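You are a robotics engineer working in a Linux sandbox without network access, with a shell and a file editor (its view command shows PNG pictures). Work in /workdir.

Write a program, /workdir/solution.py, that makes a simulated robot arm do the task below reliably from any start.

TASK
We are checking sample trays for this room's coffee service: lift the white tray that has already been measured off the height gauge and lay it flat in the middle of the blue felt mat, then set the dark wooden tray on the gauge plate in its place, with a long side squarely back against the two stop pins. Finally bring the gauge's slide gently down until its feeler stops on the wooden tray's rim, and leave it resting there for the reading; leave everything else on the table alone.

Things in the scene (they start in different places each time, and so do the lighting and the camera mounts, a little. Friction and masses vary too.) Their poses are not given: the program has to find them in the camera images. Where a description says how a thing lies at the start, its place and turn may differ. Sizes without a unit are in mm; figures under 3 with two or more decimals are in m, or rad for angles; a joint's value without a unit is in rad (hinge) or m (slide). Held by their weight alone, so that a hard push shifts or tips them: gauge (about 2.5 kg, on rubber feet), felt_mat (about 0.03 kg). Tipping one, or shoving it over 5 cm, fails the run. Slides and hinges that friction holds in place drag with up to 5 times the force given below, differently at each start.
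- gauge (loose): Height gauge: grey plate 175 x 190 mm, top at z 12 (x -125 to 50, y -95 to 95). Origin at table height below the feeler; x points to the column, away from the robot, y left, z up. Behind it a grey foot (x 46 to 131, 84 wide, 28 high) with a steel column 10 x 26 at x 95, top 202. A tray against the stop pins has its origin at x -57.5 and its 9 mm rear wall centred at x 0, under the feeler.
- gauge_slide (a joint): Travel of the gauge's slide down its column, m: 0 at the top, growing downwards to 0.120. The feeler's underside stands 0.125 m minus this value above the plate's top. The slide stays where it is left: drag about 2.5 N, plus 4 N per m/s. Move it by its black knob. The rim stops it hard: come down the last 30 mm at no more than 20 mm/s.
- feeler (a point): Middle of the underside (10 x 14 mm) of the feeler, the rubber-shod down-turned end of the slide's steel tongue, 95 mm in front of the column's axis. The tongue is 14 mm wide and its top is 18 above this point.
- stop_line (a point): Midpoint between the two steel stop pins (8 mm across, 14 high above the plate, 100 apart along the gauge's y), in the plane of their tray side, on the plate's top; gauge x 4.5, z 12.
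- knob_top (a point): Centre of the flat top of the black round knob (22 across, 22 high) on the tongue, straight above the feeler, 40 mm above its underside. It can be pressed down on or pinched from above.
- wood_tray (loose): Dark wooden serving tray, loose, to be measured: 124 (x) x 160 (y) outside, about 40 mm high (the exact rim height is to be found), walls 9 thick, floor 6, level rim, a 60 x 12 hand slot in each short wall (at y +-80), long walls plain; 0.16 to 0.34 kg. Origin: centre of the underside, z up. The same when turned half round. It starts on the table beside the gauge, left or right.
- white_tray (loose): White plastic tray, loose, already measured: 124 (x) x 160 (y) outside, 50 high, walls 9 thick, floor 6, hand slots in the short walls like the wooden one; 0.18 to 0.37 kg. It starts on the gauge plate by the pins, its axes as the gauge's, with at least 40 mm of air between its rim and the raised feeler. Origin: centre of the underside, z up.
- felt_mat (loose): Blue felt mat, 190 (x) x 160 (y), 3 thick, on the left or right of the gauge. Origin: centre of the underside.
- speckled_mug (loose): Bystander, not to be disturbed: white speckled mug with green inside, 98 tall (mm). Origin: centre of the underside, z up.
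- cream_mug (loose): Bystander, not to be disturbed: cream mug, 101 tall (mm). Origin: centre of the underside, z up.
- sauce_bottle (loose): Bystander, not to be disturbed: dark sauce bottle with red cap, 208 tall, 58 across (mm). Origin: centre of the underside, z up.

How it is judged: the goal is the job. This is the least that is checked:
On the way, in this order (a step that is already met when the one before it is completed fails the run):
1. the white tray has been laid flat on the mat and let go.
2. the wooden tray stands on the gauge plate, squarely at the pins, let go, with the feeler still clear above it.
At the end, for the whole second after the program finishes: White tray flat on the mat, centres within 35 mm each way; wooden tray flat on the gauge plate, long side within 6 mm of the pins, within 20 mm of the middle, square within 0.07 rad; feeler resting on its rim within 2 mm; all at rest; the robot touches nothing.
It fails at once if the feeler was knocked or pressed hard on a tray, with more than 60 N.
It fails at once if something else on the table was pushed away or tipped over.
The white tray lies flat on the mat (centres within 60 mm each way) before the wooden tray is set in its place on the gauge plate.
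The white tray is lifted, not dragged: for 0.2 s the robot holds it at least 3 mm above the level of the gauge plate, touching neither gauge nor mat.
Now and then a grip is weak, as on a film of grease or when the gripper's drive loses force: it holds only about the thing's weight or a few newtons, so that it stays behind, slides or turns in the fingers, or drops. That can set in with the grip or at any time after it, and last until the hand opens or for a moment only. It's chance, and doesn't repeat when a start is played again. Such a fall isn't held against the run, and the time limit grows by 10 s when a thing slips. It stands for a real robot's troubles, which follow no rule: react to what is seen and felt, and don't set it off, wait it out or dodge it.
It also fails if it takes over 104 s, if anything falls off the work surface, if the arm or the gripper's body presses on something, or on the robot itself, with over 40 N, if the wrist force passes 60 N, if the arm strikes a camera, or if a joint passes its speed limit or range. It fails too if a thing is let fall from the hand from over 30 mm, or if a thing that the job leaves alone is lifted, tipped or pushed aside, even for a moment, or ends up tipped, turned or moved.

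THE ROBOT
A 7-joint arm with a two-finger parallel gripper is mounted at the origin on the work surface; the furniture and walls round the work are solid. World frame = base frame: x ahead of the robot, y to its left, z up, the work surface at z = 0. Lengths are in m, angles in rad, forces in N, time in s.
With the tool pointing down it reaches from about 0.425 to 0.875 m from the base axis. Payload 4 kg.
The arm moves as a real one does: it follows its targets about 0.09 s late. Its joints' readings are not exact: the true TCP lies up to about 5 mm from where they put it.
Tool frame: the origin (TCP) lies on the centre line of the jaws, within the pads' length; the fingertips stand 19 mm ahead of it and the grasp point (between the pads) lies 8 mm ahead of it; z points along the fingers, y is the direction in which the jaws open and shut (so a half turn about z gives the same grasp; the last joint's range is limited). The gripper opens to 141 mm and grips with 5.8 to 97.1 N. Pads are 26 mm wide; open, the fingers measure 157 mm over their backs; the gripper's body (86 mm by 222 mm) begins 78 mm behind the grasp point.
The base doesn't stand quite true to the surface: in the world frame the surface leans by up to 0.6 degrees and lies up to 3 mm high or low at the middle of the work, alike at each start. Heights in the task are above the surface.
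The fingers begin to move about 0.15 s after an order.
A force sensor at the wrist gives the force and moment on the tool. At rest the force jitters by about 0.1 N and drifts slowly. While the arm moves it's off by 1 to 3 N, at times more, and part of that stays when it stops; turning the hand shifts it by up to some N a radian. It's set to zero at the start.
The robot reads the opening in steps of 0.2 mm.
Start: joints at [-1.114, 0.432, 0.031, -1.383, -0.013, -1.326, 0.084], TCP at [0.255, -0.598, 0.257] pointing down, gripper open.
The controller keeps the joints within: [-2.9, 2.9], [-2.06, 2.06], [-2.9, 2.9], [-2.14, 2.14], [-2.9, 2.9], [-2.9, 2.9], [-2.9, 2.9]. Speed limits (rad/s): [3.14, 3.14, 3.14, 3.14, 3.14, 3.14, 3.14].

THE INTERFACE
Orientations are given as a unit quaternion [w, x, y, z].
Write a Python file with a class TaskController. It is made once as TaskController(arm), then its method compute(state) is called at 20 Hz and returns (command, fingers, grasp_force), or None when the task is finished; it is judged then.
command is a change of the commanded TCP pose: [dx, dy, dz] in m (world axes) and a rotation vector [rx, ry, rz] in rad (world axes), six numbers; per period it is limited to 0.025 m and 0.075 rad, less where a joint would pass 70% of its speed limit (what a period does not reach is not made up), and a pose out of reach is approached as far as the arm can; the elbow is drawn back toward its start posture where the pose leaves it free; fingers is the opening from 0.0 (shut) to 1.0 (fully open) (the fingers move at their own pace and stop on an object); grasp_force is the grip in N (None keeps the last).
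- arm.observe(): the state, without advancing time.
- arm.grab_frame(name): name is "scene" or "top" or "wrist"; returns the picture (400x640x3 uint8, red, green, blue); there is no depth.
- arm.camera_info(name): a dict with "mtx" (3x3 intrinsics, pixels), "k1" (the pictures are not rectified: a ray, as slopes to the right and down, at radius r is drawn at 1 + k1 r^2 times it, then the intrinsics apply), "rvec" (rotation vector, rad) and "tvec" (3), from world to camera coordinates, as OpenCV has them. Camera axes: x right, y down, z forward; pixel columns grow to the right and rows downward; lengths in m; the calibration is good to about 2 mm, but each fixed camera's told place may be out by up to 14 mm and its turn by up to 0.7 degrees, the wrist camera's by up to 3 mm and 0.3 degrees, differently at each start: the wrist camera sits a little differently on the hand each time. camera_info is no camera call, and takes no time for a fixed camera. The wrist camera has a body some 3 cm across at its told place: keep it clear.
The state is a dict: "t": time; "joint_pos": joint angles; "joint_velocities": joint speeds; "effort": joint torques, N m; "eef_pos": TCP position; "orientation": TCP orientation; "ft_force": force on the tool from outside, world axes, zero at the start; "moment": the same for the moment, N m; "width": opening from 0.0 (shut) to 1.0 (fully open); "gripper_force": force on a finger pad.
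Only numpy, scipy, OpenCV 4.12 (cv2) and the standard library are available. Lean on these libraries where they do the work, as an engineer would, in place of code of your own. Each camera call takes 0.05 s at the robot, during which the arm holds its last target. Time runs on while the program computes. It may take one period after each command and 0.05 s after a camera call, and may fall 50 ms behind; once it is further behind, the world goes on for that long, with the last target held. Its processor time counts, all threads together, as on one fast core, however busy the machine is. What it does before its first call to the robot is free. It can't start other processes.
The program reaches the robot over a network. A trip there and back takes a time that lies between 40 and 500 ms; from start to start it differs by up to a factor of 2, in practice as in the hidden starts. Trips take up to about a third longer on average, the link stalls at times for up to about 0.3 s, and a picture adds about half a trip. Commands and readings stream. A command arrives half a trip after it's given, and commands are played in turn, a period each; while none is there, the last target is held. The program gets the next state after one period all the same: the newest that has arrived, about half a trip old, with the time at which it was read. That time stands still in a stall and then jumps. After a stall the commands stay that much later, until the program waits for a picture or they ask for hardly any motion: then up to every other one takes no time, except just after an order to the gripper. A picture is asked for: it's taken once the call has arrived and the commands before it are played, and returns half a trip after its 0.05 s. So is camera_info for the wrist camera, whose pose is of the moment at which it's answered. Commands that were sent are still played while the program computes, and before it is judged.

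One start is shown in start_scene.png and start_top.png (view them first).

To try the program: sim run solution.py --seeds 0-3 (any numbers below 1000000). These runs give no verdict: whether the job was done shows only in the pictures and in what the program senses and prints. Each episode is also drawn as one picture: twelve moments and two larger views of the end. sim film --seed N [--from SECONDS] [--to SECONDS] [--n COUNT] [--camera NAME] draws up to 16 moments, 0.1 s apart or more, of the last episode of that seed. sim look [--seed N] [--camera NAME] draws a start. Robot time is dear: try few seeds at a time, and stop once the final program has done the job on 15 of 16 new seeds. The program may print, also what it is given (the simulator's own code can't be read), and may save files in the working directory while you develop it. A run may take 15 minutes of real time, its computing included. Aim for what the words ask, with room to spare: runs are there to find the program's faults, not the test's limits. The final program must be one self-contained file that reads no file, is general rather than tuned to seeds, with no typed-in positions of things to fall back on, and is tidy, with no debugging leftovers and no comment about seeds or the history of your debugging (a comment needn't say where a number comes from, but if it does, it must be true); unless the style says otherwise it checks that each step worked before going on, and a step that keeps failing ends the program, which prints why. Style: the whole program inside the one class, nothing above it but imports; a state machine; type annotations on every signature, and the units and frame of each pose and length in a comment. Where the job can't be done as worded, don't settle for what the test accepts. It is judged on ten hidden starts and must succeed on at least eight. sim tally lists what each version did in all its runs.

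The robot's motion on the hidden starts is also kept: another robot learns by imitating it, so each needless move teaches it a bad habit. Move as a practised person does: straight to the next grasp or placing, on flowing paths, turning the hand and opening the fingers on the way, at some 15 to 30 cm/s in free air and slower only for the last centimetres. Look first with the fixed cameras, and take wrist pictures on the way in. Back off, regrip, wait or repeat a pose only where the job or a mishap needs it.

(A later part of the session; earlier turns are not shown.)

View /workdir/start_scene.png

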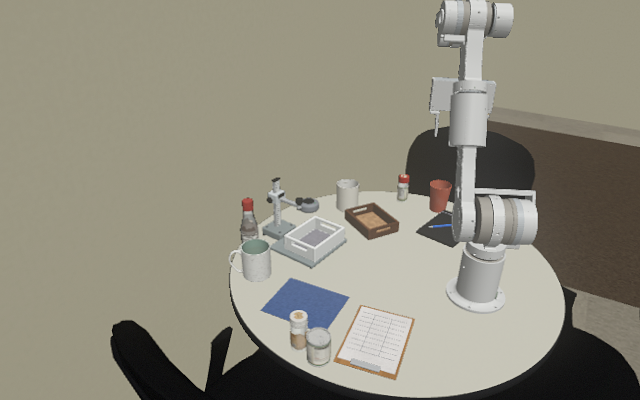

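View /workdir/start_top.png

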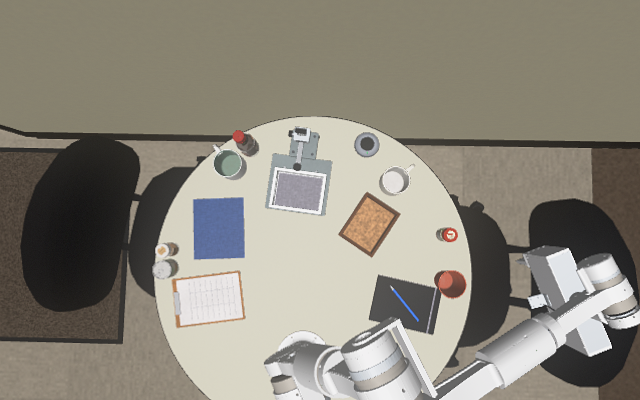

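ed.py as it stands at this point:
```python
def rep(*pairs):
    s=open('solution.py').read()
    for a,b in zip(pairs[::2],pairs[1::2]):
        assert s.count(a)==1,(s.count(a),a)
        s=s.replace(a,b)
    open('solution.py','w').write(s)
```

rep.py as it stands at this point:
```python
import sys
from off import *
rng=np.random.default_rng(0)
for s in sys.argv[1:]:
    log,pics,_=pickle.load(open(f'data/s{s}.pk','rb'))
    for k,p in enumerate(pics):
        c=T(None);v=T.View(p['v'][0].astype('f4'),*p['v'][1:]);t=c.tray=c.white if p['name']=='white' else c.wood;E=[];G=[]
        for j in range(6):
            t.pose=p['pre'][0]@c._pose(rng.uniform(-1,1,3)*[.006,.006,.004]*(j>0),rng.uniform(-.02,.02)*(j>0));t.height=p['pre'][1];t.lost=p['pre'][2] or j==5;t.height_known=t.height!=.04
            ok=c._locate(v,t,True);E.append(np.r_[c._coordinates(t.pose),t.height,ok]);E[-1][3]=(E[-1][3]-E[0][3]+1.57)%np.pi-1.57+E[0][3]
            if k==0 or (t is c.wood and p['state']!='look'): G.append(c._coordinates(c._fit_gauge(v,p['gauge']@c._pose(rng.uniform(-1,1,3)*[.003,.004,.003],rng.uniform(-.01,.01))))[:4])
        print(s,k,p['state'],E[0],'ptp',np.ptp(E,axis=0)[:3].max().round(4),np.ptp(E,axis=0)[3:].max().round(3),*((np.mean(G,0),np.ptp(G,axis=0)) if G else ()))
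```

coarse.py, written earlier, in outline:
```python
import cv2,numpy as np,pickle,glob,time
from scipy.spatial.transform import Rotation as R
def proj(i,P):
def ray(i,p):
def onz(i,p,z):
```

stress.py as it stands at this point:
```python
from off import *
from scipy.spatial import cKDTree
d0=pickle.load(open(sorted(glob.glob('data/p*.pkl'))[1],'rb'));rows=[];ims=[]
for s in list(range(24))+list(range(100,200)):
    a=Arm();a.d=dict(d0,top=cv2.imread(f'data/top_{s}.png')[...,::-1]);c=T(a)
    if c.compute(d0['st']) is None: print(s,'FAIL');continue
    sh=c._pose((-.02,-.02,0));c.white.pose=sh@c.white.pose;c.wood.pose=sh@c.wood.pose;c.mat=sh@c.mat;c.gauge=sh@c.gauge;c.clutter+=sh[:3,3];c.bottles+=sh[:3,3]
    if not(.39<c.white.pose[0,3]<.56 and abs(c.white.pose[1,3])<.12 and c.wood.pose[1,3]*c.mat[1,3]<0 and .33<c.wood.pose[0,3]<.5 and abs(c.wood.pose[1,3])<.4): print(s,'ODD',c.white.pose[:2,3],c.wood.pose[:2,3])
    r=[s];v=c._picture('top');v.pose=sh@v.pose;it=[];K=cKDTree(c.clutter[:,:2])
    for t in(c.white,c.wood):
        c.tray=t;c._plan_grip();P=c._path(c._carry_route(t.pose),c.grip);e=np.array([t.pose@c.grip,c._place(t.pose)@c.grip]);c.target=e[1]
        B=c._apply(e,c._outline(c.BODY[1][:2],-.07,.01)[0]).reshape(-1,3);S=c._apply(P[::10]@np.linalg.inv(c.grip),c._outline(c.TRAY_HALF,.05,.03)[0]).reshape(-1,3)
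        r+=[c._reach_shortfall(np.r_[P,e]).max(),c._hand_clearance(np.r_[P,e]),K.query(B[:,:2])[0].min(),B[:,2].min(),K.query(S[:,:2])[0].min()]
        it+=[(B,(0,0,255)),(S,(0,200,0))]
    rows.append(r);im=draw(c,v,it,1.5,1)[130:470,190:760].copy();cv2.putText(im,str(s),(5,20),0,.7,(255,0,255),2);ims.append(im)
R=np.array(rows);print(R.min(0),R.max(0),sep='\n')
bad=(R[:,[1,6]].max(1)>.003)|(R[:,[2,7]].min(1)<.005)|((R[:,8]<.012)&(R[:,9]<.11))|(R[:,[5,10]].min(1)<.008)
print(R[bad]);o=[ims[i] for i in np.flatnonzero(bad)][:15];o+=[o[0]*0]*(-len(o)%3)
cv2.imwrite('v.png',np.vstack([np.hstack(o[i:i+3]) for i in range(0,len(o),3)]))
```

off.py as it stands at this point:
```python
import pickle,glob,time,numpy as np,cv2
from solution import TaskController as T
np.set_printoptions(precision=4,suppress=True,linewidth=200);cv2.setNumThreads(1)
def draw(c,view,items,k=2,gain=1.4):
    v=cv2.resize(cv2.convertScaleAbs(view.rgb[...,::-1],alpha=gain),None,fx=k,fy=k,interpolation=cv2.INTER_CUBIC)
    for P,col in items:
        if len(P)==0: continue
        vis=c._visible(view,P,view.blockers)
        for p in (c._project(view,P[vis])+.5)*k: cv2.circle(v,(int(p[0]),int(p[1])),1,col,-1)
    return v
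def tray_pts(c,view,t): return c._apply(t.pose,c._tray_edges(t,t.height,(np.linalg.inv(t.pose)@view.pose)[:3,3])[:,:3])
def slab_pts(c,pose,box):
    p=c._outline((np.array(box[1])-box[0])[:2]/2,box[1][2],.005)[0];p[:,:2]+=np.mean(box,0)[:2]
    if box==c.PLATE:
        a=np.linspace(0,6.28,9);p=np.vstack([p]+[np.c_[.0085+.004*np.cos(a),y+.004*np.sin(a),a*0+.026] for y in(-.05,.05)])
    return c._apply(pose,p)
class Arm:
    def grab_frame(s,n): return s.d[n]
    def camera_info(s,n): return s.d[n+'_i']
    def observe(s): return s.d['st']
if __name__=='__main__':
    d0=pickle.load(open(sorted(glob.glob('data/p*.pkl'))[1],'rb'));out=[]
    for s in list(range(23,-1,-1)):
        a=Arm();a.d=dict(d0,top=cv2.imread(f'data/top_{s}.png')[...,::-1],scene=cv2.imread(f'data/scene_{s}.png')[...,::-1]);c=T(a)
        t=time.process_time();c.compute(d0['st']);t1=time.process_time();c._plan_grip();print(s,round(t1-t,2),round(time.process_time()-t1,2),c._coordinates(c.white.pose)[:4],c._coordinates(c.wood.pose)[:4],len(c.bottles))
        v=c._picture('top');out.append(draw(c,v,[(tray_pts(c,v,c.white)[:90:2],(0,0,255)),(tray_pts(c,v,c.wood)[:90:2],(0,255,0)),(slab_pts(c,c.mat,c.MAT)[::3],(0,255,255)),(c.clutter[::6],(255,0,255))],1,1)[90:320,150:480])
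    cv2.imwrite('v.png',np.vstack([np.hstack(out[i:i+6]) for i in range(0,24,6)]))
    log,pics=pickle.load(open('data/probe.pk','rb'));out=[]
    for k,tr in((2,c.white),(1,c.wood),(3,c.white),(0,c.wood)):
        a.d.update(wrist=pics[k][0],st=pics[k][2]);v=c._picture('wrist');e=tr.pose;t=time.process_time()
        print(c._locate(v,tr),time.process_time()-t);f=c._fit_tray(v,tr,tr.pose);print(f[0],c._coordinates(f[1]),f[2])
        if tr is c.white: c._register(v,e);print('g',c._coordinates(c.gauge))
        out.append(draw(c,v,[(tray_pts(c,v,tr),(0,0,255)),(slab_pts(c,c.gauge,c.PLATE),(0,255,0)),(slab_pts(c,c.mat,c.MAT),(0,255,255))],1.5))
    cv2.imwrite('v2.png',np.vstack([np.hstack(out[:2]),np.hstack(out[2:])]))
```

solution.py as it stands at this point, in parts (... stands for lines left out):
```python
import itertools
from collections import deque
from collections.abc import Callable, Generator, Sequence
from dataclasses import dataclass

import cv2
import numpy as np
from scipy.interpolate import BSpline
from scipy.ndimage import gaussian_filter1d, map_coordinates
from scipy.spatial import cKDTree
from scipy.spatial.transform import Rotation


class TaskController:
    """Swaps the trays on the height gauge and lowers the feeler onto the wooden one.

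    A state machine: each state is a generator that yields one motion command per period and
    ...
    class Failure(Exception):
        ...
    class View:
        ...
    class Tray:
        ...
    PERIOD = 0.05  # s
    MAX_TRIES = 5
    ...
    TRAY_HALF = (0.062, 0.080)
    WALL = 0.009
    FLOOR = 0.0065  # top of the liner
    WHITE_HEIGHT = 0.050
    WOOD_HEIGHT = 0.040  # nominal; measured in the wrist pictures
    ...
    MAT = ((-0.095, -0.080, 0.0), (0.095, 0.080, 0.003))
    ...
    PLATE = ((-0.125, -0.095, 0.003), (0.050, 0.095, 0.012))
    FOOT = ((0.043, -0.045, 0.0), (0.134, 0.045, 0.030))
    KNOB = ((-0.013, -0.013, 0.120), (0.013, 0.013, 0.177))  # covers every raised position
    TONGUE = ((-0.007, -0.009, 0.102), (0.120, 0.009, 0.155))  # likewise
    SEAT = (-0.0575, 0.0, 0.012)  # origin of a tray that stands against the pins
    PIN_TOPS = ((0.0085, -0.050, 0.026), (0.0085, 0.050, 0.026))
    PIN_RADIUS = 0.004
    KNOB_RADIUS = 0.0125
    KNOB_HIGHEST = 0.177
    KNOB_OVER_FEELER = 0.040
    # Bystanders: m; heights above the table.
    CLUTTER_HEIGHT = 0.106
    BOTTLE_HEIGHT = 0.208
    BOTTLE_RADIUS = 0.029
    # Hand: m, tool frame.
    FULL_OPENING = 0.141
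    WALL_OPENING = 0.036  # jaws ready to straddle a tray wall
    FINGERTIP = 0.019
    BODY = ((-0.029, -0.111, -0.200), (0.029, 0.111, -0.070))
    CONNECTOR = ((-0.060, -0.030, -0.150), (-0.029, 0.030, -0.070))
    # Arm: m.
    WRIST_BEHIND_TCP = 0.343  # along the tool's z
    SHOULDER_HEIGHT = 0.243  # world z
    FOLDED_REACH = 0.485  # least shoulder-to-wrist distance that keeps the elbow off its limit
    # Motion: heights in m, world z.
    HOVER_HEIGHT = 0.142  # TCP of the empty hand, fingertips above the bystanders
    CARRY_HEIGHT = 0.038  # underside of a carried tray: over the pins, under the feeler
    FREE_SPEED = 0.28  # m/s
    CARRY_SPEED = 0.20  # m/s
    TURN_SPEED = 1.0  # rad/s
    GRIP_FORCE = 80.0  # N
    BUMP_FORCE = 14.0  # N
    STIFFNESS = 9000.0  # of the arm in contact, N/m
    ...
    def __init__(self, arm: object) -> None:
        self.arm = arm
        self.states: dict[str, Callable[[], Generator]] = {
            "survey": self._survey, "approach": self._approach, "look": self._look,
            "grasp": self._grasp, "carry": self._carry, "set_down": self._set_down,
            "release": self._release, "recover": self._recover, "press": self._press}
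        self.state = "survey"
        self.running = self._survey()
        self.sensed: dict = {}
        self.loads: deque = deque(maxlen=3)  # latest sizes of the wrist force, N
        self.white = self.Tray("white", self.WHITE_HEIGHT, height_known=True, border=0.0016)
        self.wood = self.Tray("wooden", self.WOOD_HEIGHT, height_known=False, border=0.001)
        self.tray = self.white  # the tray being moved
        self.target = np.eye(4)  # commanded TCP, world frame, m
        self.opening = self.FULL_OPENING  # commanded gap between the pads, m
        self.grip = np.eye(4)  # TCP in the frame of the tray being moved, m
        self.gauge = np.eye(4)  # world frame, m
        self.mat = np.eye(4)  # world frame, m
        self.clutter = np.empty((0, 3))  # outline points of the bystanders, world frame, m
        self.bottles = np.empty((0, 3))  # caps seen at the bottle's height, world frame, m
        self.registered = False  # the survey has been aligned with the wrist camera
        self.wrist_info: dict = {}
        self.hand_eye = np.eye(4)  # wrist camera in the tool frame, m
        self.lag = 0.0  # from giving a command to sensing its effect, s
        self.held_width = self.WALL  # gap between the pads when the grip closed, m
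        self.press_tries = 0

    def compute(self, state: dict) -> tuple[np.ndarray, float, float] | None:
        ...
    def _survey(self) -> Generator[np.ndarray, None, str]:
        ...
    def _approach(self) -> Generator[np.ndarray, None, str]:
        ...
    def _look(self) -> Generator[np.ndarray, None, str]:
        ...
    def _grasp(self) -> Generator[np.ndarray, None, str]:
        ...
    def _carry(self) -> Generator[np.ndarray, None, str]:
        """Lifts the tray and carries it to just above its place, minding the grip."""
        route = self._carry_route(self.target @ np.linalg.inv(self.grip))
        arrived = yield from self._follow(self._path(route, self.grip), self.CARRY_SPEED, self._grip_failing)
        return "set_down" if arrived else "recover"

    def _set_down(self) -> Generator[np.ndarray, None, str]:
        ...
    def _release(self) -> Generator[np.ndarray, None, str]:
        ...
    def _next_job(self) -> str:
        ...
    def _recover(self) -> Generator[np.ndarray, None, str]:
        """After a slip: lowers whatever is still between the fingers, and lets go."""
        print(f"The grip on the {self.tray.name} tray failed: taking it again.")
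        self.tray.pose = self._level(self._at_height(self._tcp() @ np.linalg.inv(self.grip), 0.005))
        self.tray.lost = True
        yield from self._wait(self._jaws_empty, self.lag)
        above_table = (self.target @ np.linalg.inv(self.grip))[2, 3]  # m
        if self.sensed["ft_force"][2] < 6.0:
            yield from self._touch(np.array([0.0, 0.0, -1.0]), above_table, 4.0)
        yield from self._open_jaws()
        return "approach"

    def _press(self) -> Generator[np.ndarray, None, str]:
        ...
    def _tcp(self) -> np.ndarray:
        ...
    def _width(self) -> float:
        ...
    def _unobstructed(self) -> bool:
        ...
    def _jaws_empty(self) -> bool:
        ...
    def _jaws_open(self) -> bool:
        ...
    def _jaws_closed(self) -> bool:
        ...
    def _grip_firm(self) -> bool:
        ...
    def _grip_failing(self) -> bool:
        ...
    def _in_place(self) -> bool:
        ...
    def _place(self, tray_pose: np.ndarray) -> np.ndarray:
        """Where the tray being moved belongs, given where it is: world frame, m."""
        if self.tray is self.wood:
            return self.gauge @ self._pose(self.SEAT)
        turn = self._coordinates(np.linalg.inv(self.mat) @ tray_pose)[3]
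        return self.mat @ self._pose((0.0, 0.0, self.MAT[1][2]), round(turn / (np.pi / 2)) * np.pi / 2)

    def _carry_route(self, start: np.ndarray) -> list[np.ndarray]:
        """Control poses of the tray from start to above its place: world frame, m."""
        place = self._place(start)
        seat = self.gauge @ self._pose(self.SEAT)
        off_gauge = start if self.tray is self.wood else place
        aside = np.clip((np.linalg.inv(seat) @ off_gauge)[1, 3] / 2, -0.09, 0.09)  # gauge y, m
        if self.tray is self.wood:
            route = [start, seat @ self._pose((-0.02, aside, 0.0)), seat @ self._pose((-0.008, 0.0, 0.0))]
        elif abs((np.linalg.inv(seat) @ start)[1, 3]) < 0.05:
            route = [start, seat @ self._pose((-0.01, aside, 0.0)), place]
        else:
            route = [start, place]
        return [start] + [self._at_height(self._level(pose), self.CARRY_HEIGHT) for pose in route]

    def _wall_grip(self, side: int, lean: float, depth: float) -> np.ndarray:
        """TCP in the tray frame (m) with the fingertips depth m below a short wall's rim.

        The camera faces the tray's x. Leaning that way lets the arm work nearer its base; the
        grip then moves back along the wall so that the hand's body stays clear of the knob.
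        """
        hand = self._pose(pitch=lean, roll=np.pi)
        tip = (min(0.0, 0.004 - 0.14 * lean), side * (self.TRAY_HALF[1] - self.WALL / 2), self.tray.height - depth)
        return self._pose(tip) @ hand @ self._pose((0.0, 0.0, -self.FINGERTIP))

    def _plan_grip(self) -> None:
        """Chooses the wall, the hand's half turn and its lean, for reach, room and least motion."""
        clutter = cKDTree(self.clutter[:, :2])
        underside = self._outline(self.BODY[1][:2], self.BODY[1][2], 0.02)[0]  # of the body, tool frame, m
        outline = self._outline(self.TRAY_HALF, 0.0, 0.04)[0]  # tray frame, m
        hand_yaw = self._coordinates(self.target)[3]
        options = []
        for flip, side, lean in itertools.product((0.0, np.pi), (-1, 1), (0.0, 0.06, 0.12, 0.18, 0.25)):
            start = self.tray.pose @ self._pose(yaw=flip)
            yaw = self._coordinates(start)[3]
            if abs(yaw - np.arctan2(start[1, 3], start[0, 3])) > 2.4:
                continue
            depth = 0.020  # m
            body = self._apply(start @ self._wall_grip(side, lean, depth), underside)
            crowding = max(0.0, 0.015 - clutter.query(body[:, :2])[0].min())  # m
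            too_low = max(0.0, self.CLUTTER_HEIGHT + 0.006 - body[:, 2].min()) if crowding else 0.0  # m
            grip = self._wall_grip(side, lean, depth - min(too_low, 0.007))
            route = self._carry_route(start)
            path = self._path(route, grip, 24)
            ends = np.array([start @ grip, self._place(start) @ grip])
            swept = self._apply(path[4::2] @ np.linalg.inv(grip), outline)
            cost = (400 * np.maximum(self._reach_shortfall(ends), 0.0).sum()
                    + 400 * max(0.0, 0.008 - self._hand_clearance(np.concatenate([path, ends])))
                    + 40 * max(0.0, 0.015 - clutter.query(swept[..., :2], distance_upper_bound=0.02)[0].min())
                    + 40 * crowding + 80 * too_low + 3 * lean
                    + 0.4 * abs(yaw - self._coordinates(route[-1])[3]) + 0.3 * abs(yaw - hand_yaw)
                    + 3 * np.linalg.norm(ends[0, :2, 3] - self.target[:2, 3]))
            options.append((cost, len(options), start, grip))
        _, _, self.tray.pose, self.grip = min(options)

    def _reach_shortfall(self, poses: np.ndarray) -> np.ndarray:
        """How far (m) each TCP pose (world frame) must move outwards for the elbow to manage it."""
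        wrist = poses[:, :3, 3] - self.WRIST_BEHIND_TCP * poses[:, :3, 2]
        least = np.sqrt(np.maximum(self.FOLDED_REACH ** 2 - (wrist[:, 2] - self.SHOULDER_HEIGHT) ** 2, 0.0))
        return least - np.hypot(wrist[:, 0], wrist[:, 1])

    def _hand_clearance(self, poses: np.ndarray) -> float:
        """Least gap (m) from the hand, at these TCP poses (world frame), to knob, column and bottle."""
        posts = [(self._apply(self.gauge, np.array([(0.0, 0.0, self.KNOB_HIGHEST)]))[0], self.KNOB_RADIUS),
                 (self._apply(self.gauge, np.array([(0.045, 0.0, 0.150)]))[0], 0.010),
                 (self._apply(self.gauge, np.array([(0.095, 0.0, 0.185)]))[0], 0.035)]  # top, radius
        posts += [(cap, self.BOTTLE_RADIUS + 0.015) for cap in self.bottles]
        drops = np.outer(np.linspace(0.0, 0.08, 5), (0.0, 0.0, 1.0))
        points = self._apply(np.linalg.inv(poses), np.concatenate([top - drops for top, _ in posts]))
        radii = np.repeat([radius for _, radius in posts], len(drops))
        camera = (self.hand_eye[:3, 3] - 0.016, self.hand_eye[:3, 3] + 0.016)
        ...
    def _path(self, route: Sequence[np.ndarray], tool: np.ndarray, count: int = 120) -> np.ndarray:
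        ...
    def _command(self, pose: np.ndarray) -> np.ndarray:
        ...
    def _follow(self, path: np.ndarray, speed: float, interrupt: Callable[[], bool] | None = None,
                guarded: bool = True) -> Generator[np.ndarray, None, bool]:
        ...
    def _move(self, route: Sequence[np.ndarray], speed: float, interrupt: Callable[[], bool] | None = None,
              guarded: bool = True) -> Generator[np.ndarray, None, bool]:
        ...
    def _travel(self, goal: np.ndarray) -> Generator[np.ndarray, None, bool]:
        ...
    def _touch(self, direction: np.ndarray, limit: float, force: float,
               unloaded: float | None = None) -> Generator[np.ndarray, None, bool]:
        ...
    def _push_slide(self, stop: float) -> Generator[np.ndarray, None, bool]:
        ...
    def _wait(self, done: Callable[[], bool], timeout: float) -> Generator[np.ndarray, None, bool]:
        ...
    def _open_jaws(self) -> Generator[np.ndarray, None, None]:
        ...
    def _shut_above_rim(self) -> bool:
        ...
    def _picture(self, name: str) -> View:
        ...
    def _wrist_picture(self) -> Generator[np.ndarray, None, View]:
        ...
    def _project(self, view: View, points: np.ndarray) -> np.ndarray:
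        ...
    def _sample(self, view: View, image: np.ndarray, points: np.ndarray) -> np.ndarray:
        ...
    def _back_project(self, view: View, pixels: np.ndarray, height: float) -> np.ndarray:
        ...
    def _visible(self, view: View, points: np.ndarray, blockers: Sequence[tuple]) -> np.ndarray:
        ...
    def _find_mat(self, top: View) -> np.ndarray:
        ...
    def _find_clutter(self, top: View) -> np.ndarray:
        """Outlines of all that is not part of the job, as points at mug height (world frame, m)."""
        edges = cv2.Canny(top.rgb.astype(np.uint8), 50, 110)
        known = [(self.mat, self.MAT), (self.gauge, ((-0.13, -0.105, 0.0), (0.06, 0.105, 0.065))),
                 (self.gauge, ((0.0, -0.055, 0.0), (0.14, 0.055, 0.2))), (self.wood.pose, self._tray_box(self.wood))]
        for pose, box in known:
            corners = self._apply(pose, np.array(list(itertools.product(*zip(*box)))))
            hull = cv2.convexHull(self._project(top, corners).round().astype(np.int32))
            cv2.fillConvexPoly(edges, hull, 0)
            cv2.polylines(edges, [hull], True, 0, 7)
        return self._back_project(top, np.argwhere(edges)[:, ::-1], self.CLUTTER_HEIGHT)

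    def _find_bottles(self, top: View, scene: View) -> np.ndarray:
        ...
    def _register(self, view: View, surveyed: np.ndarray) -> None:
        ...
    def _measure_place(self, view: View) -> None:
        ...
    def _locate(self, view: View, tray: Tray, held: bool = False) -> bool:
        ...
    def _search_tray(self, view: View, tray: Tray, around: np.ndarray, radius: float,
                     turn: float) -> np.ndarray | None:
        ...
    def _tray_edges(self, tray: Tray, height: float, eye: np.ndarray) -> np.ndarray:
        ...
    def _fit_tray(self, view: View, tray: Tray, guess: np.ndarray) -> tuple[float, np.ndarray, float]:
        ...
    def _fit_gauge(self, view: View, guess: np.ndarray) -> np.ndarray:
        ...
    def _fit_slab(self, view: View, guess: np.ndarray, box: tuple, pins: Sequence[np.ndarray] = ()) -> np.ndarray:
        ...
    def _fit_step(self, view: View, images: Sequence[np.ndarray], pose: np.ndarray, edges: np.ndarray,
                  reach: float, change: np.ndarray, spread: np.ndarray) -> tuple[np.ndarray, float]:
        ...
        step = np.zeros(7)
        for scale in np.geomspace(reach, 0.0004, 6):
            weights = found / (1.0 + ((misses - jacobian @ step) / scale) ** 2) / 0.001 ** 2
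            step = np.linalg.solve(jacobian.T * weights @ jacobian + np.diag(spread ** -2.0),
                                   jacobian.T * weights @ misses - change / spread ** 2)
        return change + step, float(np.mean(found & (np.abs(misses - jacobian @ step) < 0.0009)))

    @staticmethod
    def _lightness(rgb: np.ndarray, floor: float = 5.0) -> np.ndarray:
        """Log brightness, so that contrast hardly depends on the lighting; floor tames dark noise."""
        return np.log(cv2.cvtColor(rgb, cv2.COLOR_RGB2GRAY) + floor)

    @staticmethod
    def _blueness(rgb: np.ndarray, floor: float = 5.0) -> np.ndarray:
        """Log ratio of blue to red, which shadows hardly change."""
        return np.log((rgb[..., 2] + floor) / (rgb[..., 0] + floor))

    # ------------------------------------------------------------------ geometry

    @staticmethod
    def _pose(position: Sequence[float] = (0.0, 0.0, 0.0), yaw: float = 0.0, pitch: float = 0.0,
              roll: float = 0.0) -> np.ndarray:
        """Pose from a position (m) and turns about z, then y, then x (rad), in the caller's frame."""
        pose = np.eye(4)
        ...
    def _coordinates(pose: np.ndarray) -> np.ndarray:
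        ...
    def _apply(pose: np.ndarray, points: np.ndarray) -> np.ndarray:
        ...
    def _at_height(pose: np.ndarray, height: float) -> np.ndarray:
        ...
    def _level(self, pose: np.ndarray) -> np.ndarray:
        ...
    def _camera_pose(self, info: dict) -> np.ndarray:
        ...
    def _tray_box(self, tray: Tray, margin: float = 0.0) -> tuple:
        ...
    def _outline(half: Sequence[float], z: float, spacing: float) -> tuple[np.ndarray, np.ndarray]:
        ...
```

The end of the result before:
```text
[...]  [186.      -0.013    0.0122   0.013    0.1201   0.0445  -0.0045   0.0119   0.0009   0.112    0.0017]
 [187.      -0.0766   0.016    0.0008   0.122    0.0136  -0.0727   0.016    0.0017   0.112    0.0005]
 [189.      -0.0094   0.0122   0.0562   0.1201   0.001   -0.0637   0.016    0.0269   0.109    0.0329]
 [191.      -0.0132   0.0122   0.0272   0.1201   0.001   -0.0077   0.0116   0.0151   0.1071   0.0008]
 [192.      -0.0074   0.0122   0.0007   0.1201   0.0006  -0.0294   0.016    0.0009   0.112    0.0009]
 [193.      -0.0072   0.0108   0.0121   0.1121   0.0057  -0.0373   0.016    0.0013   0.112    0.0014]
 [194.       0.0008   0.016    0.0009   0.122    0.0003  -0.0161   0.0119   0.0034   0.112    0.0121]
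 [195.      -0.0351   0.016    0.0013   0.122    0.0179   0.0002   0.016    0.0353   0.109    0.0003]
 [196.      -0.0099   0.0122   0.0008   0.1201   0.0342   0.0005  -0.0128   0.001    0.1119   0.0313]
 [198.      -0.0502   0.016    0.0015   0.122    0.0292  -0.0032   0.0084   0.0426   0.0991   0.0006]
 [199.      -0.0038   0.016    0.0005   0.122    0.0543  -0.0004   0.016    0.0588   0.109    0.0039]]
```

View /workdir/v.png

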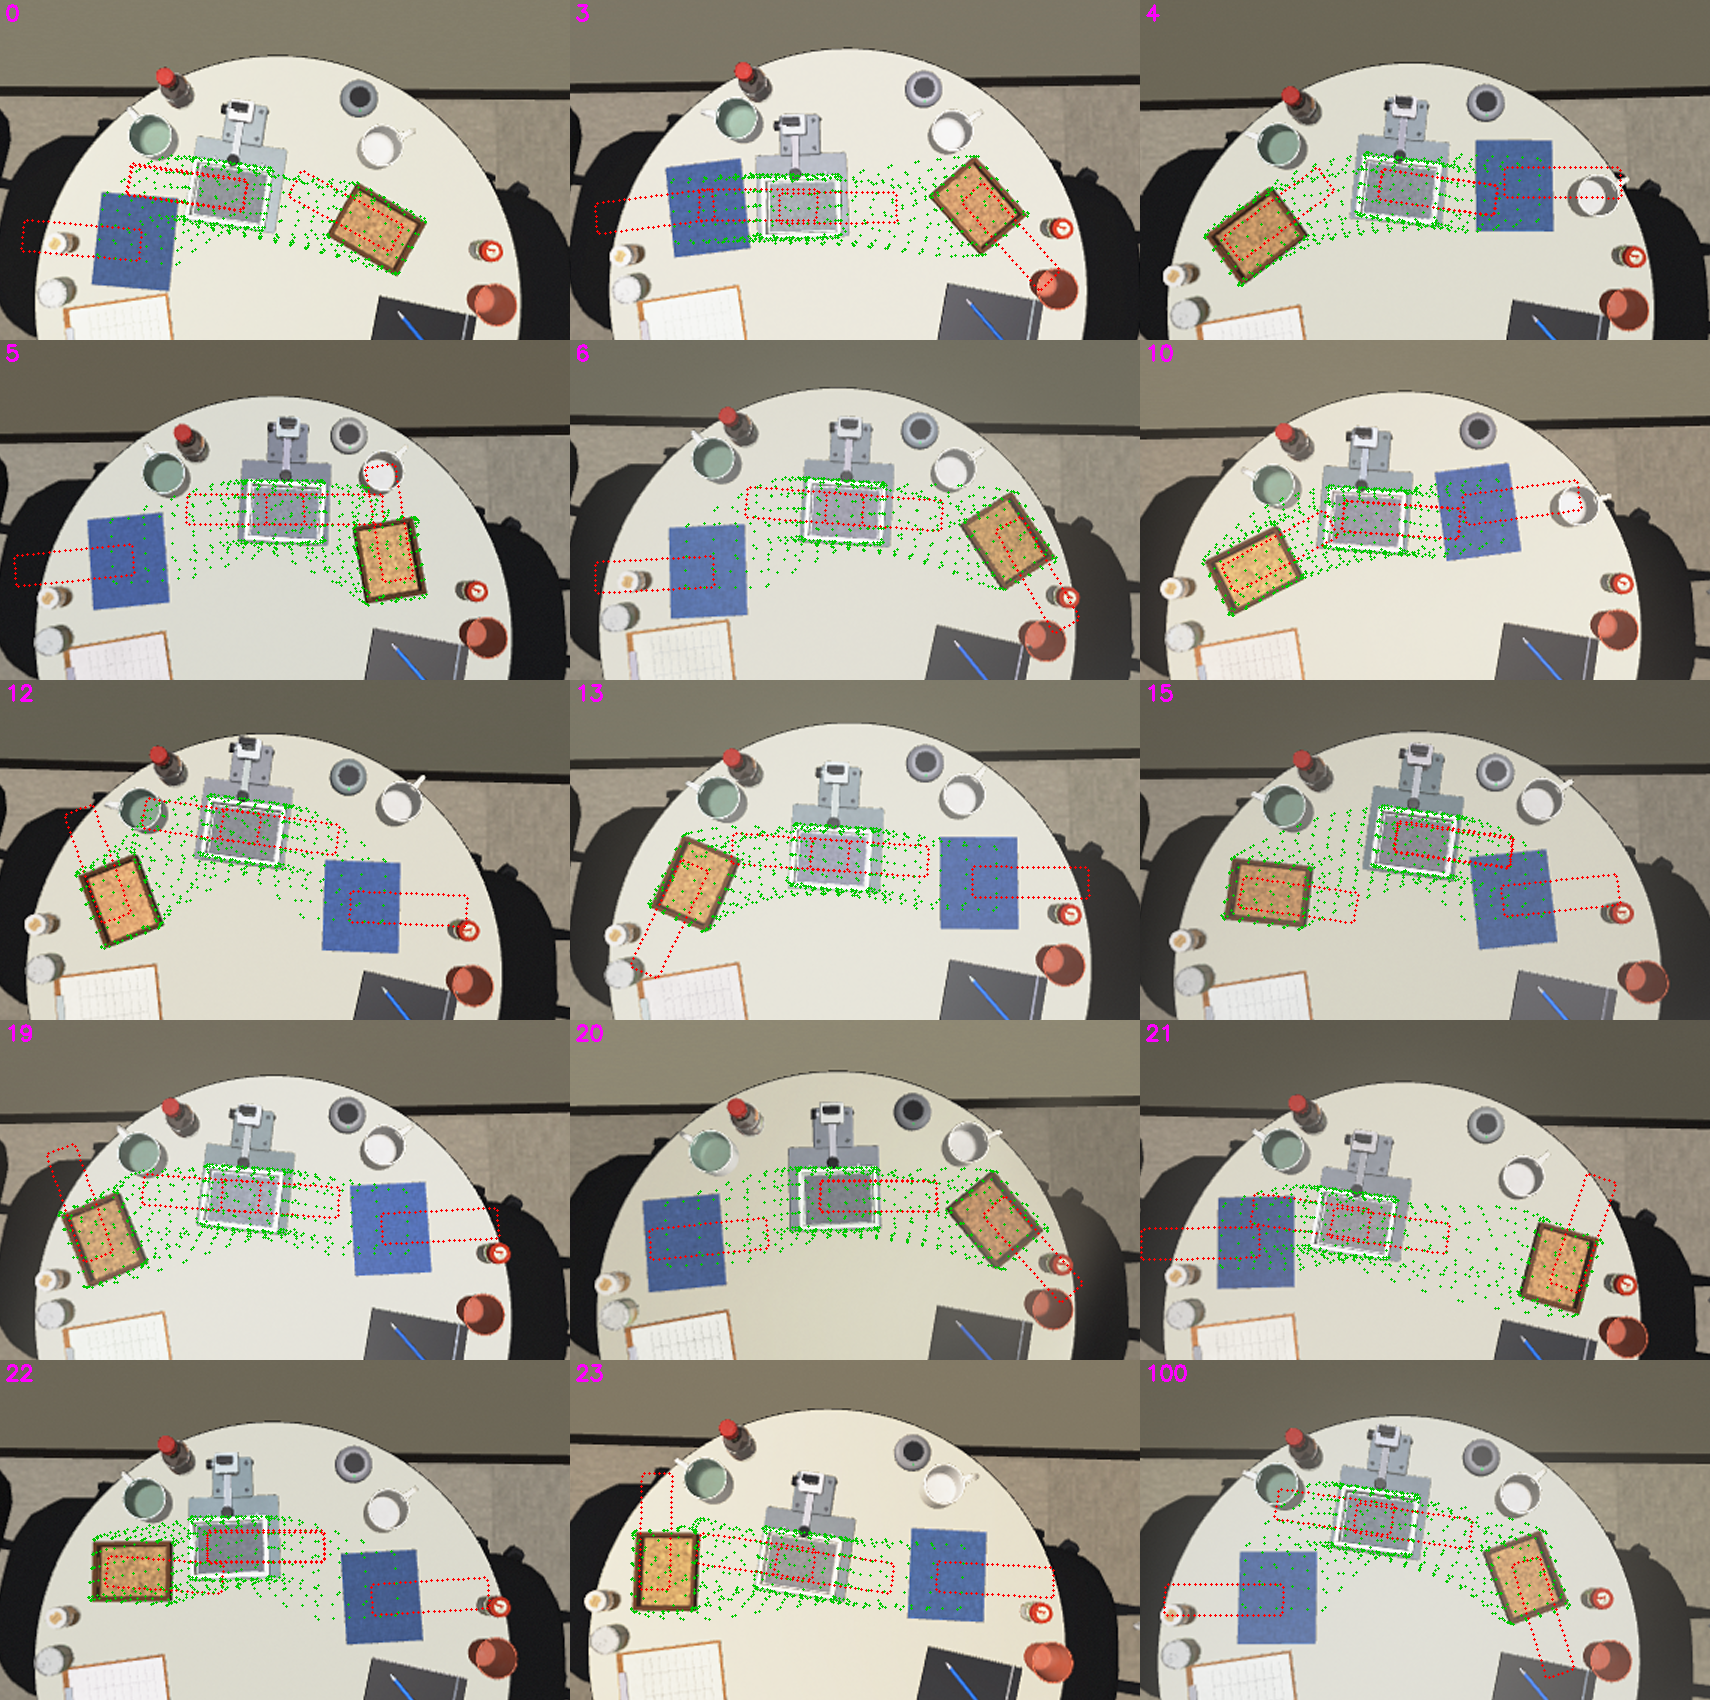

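```bash
cd /workdir; sim tally; python3 - <<'E'
from ed import rep
s=open('solution.py').read()
a=s.index('    def _carry_route');b=s.index('    def _wall_grip');c=s.index('    def _plan_grip');d=s.index('    def _reach_shortfall')
rep(s[a:b],'''    def _carry_route(self, start: np.ndarray, bow: float) -> list[np.ndarray]:
        """Control poses (world frame, m) of the tray from start to above its place, bowed bow m to the front."""
        place = self._place(start)
        seat = self.gauge @ self._pose(self.SEAT)
        if self.tray is self.wood:
            at_gauge, away, end = seat, start, seat @ self._pose((-0.008, 0.0, 0.0))
        else:
            at_gauge, away, end = start, place, place
        ahead, aside, _ = (away - at_gauge)[:3, 3] @ seat[:3, :3]  # gauge axes, m
        share = min(0.5, 0.09 / max(abs(aside), 1e-3))
        via = self._pose(seat[:3, :3] @ (min(share * ahead, -0.012) - bow, share * aside, 0.0)) @ at_gauge
        return [start] + [self._at_height(self._level(pose), self.CARRY_HEIGHT) for pose in (start, via, end)]

''',s[c:d],'''    def _plan_grip(self) -> None:
        """Chooses the wall, the hand's half turn and lean, and the route, for reach, room and least motion."""
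        table = min(self.tray.pose[2, 3], 0.005)  # world z beside the tray, m
        hand_yaw = self._coordinates(self.target)[3]
        options = []
        for flip, side, lean in itertools.product((0.0, np.pi), (-1, 1), (0.0, 0.06, 0.12, 0.18, 0.25)):
            start = self.tray.pose @ self._pose(yaw=flip)
            place = self._place(start)
            yaw = self._coordinates(start)[3]
            if abs(yaw - np.arctan2(start[1, 3], start[0, 3])) > self.MOST_TWIST:
                continue
            hand = start @ self._wall_grip(side, lean, self.GRIP_DEPTH)
            crowding = min(self._intrusion(hand[None] @ self._pose((0.0, 0.0, self.BODY[1][2])), self.BODY)[0], 0.015)
            underside = self._apply(hand, self._corners(self.BODY))[:, 2].min() - table  # of the hand's body, m
            too_low = max(0.0, self.CLUTTER_HEIGHT + 0.009 - underside) if crowding else 0.0  # m
            raised = min(too_low, self.GRIP_DEPTH - self.LEAST_GRIP_DEPTH)  # m
            grip = self._wall_grip(side, lean, self.GRIP_DEPTH - raised)
            ends = np.array([start @ grip, place @ grip])
            cost = (400 * np.maximum(self._reach_shortfall(ends), 0.0).sum()
                    + 40 * crowding + 50 * raised + 200 * (too_low - raised) + 3 * lean
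                    + 0.4 * abs(yaw - self._coordinates(place)[3]) + 0.3 * abs(yaw - hand_yaw)
                    + 3 * np.linalg.norm(ends[0, :2, 3] - self.target[:2, 3]))
            options += [(cost + 5 * bow, len(options), bow, start, grip, ends) for bow in (0.0, 0.03, 0.06, 0.10)]
        least = np.inf
        for cost, _, bow, start, grip, ends in sorted(options):
            if cost >= least:
                break
            path = self._path(self._carry_route(start, bow), grip, 24)
            cost += (600 * max(0.0, 0.008 - self._hand_clearance(np.concatenate([path, ends])))
                     + 250 * self._intrusion(path @ np.linalg.inv(grip), self._tray_box(self.tray)).mean())
            if cost < least:
                least, self.bow, self.tray.pose, self.grip = cost, bow, start, grip

    def _intrusion(self, poses: np.ndarray, box: tuple) -> np.ndarray:
        """How far (m) bystanders reach into a margin round a centred box, at each pose (world frame)."""
        nearby = self.clutter[(np.abs(self.clutter - poses[:, :3, 3].mean(axis=0)) < 0.4).all(axis=1), :2]
        local = (nearby - poses[:, None, :2, 3]) @ poses[:, :2, :2]
        outside = np.maximum(np.abs(local[..., 0]) - box[1][0], np.abs(local[..., 1]) - box[1][1])
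        return self.CLUTTER_MARGIN - outside.min(axis=1, initial=self.CLUTTER_MARGIN)

''','np.linalg.inv(self.grip))\n        arrived','np.linalg.inv(self.grip), self.bow)\n        arrived',
'from scipy.spatial import cKDTree\n','',
'    BOTTLE_HEIGHT =','    CLUTTER_MARGIN = 0.020  # room wanted beside them\n    BOTTLE_HEIGHT =',
'    FINGERTIP = 0.019\n',"    FINGERTIP = 0.019\n    GRIP_DEPTH = 0.020  # fingertips below a tray's rim\n    LEAST_GRIP_DEPTH = 0.012  # where the hand's body has to stay above a bystander\n",
'    # Motion:',"    MOST_TWIST = 2.4  # rad between the camera side of the hand and straight outwards, for the last joint\n    # Motion:",
'        self.gauge = np.eye(4)',"        self.bow = 0.0  # how far its route bends towards the robot, gauge x, m\n        self.gauge = np.eye(4)",
'np.array(list(itertools.product(*zip(*box)))))','self._corners(box))',
'''    @staticmethod
    def _outline''','''    @staticmethod
    def _corners(box: tuple) -> np.ndarray:
        """The eight corners (m) of a box, in its own frame."""
        return np.array(list(itertools.product(*zip(*box))))

    @staticmethod
    def _outline''')
t=open('stress.py').read()
t=t.replace('c._plan_grip();','t0=time.process_time();c._plan_grip();TT.append(time.process_time()-t0);').replace('rows=[]','TT=[];rows=[]').replace('route(t.pose)','route(t.pose,c.bow)').replace('K.query(S[:,:2])[0].min()]','(lambda I:I.max()-max(I[0],I[-1],.012))(c._intrusion(P[::4]@np.linalg.inv(c.grip),c._tray_box(t)))]').replace('(R[:,[5,10]].min(1)<.008)','(R[:,[5,10]].max(1)>.003)').replace('((R[:,8]<.012)&(R[:,9]<.11))|','').replace('>.003)|(R[:,[2','>.006)|(R[:,[2').replace('c.bottles+=sh[:3,3]','c.bottles=np.array([[.645,.17,.2]])').replace('(-.02,-.02,0)','(-.015,-.02,0)')+'\nprint(max(TT),np.mean(TT))'
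open('stress.py','w').write(t)
from coarse import *
log,pics=pickle.load(open('data/probe.pk','rb'))
for k,b,tp,z in((0,(703,268),(785,313),.002),(4,(256,344),(165,430),-.002)):
    B=onz(pics[k][1],np.array(b)/1.4,z);print(tri((B,np.array([0,0,1.])),ray(pics[k][1],np.array(tp)/1.4))-[0,0,z])
E
OPENBLAS_NUM_THREADS=1 python3 stress.py
```

View /workdir/v.png

```text
version 1, probe.py: 2 runs, on seeds 0-1; peak wrist force 0 N, highest fall 0 mm, largest shift of a thing to be left alone 0 mm
version 2, probe.py: 1 runs, on seeds 0; peak wrist force 18 N, highest fall 0 mm, largest shift of a thing to be left alone 0 mm
version 3, dbg.py: 3 runs, on seeds 0-2; peak wrist force 32 N, highest fall 0 mm, largest shift of a thing to be left alone 0 mm
version 4, dbg.py: 6 runs, on seeds 3-8; peak wrist force 42 N, highest fall 0 mm, largest shift of a thing to be left alone 32 mm
version 5, dbg.py: 6 runs, on seeds 8-13; peak wrist force 23 N, highest fall 0 mm, largest shift of a thing to be left alone 36 mm
version 6, dbg.py: 4 runs, on seeds 14-17; peak wrist force 18 N, highest fall 17 mm, largest shift of a thing to be left alone 2 mm
The program as it stands hasn't run.
[ 0.34269691 -0.43460271  0.10178638]
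[0.35877448 0.40386282 0.09732916]
109 ODD [ 0.3895 -0.1038] [ 0.3923 -0.3418]
196 ODD [ 0.3942 -0.1393] [0.3748 0.1534]
[ 0.     -0.082   0.0108  0.0001  0.1121 -0.012  -0.0629  0.0041  0.0001  0.0991 -0.012 ]
[199.       0.0152   0.016    0.0914   0.122    0.07     0.017    0.016    0.0751   0.115    0.0264]
[[  7.      -0.0219   0.016    0.0007   0.122   -0.012    0.0165   0.0104   0.0019   0.1071  -0.0037]
 [103.       0.0015   0.0108   0.001    0.1121   0.0317  -0.0041   0.0114   0.0022   0.1104  -0.002 ]
 [107.      -0.0032   0.016    0.0006   0.122   -0.012    0.0007   0.01     0.0513   0.1024   0.0052]
 [125.       0.0152   0.0108   0.0589   0.1121  -0.0093  -0.0379   0.016    0.0307   0.109    0.    ]
 [137.       0.0013   0.016    0.0532   0.122   -0.012    0.0047   0.0119   0.008    0.1129   0.0039]
 [138.      -0.0091   0.0118   0.0013   0.1154  -0.012    0.0069   0.0121   0.0013   0.115    0.0001]
 [141.      -0.0084   0.0118   0.0009   0.1154  -0.012    0.0064   0.0041   0.0665   0.0991  -0.012 ]
 [145.       0.0005   0.016    0.0324   0.122   -0.0057   0.0013   0.016    0.0012   0.115    0.0264]
 [158.      -0.0128   0.016    0.0019   0.122   -0.012    0.0072   0.016    0.0008   0.115   -0.001 ]
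 [162.      -0.0065   0.016    0.0007   0.122   -0.012    0.0011   0.0151   0.001    0.115    0.0037]
 [192.      -0.0124   0.0122   0.0007   0.1201   0.07    -0.0195   0.016    0.0009   0.115    0.004 ]
 [193.       0.0001   0.0118   0.0087   0.1154  -0.0042   0.0006   0.016    0.0013   0.115    0.0075]
 [194.       0.0007   0.016    0.0009   0.122    0.0699  -0.0047   0.016    0.0038   0.115   -0.004 ]
 [196.      -0.0005   0.016    0.0014   0.122   -0.0043   0.017    0.0069   0.0008   0.1071  -0.0063]]
0.10838252499999967 0.016950847624999984
```

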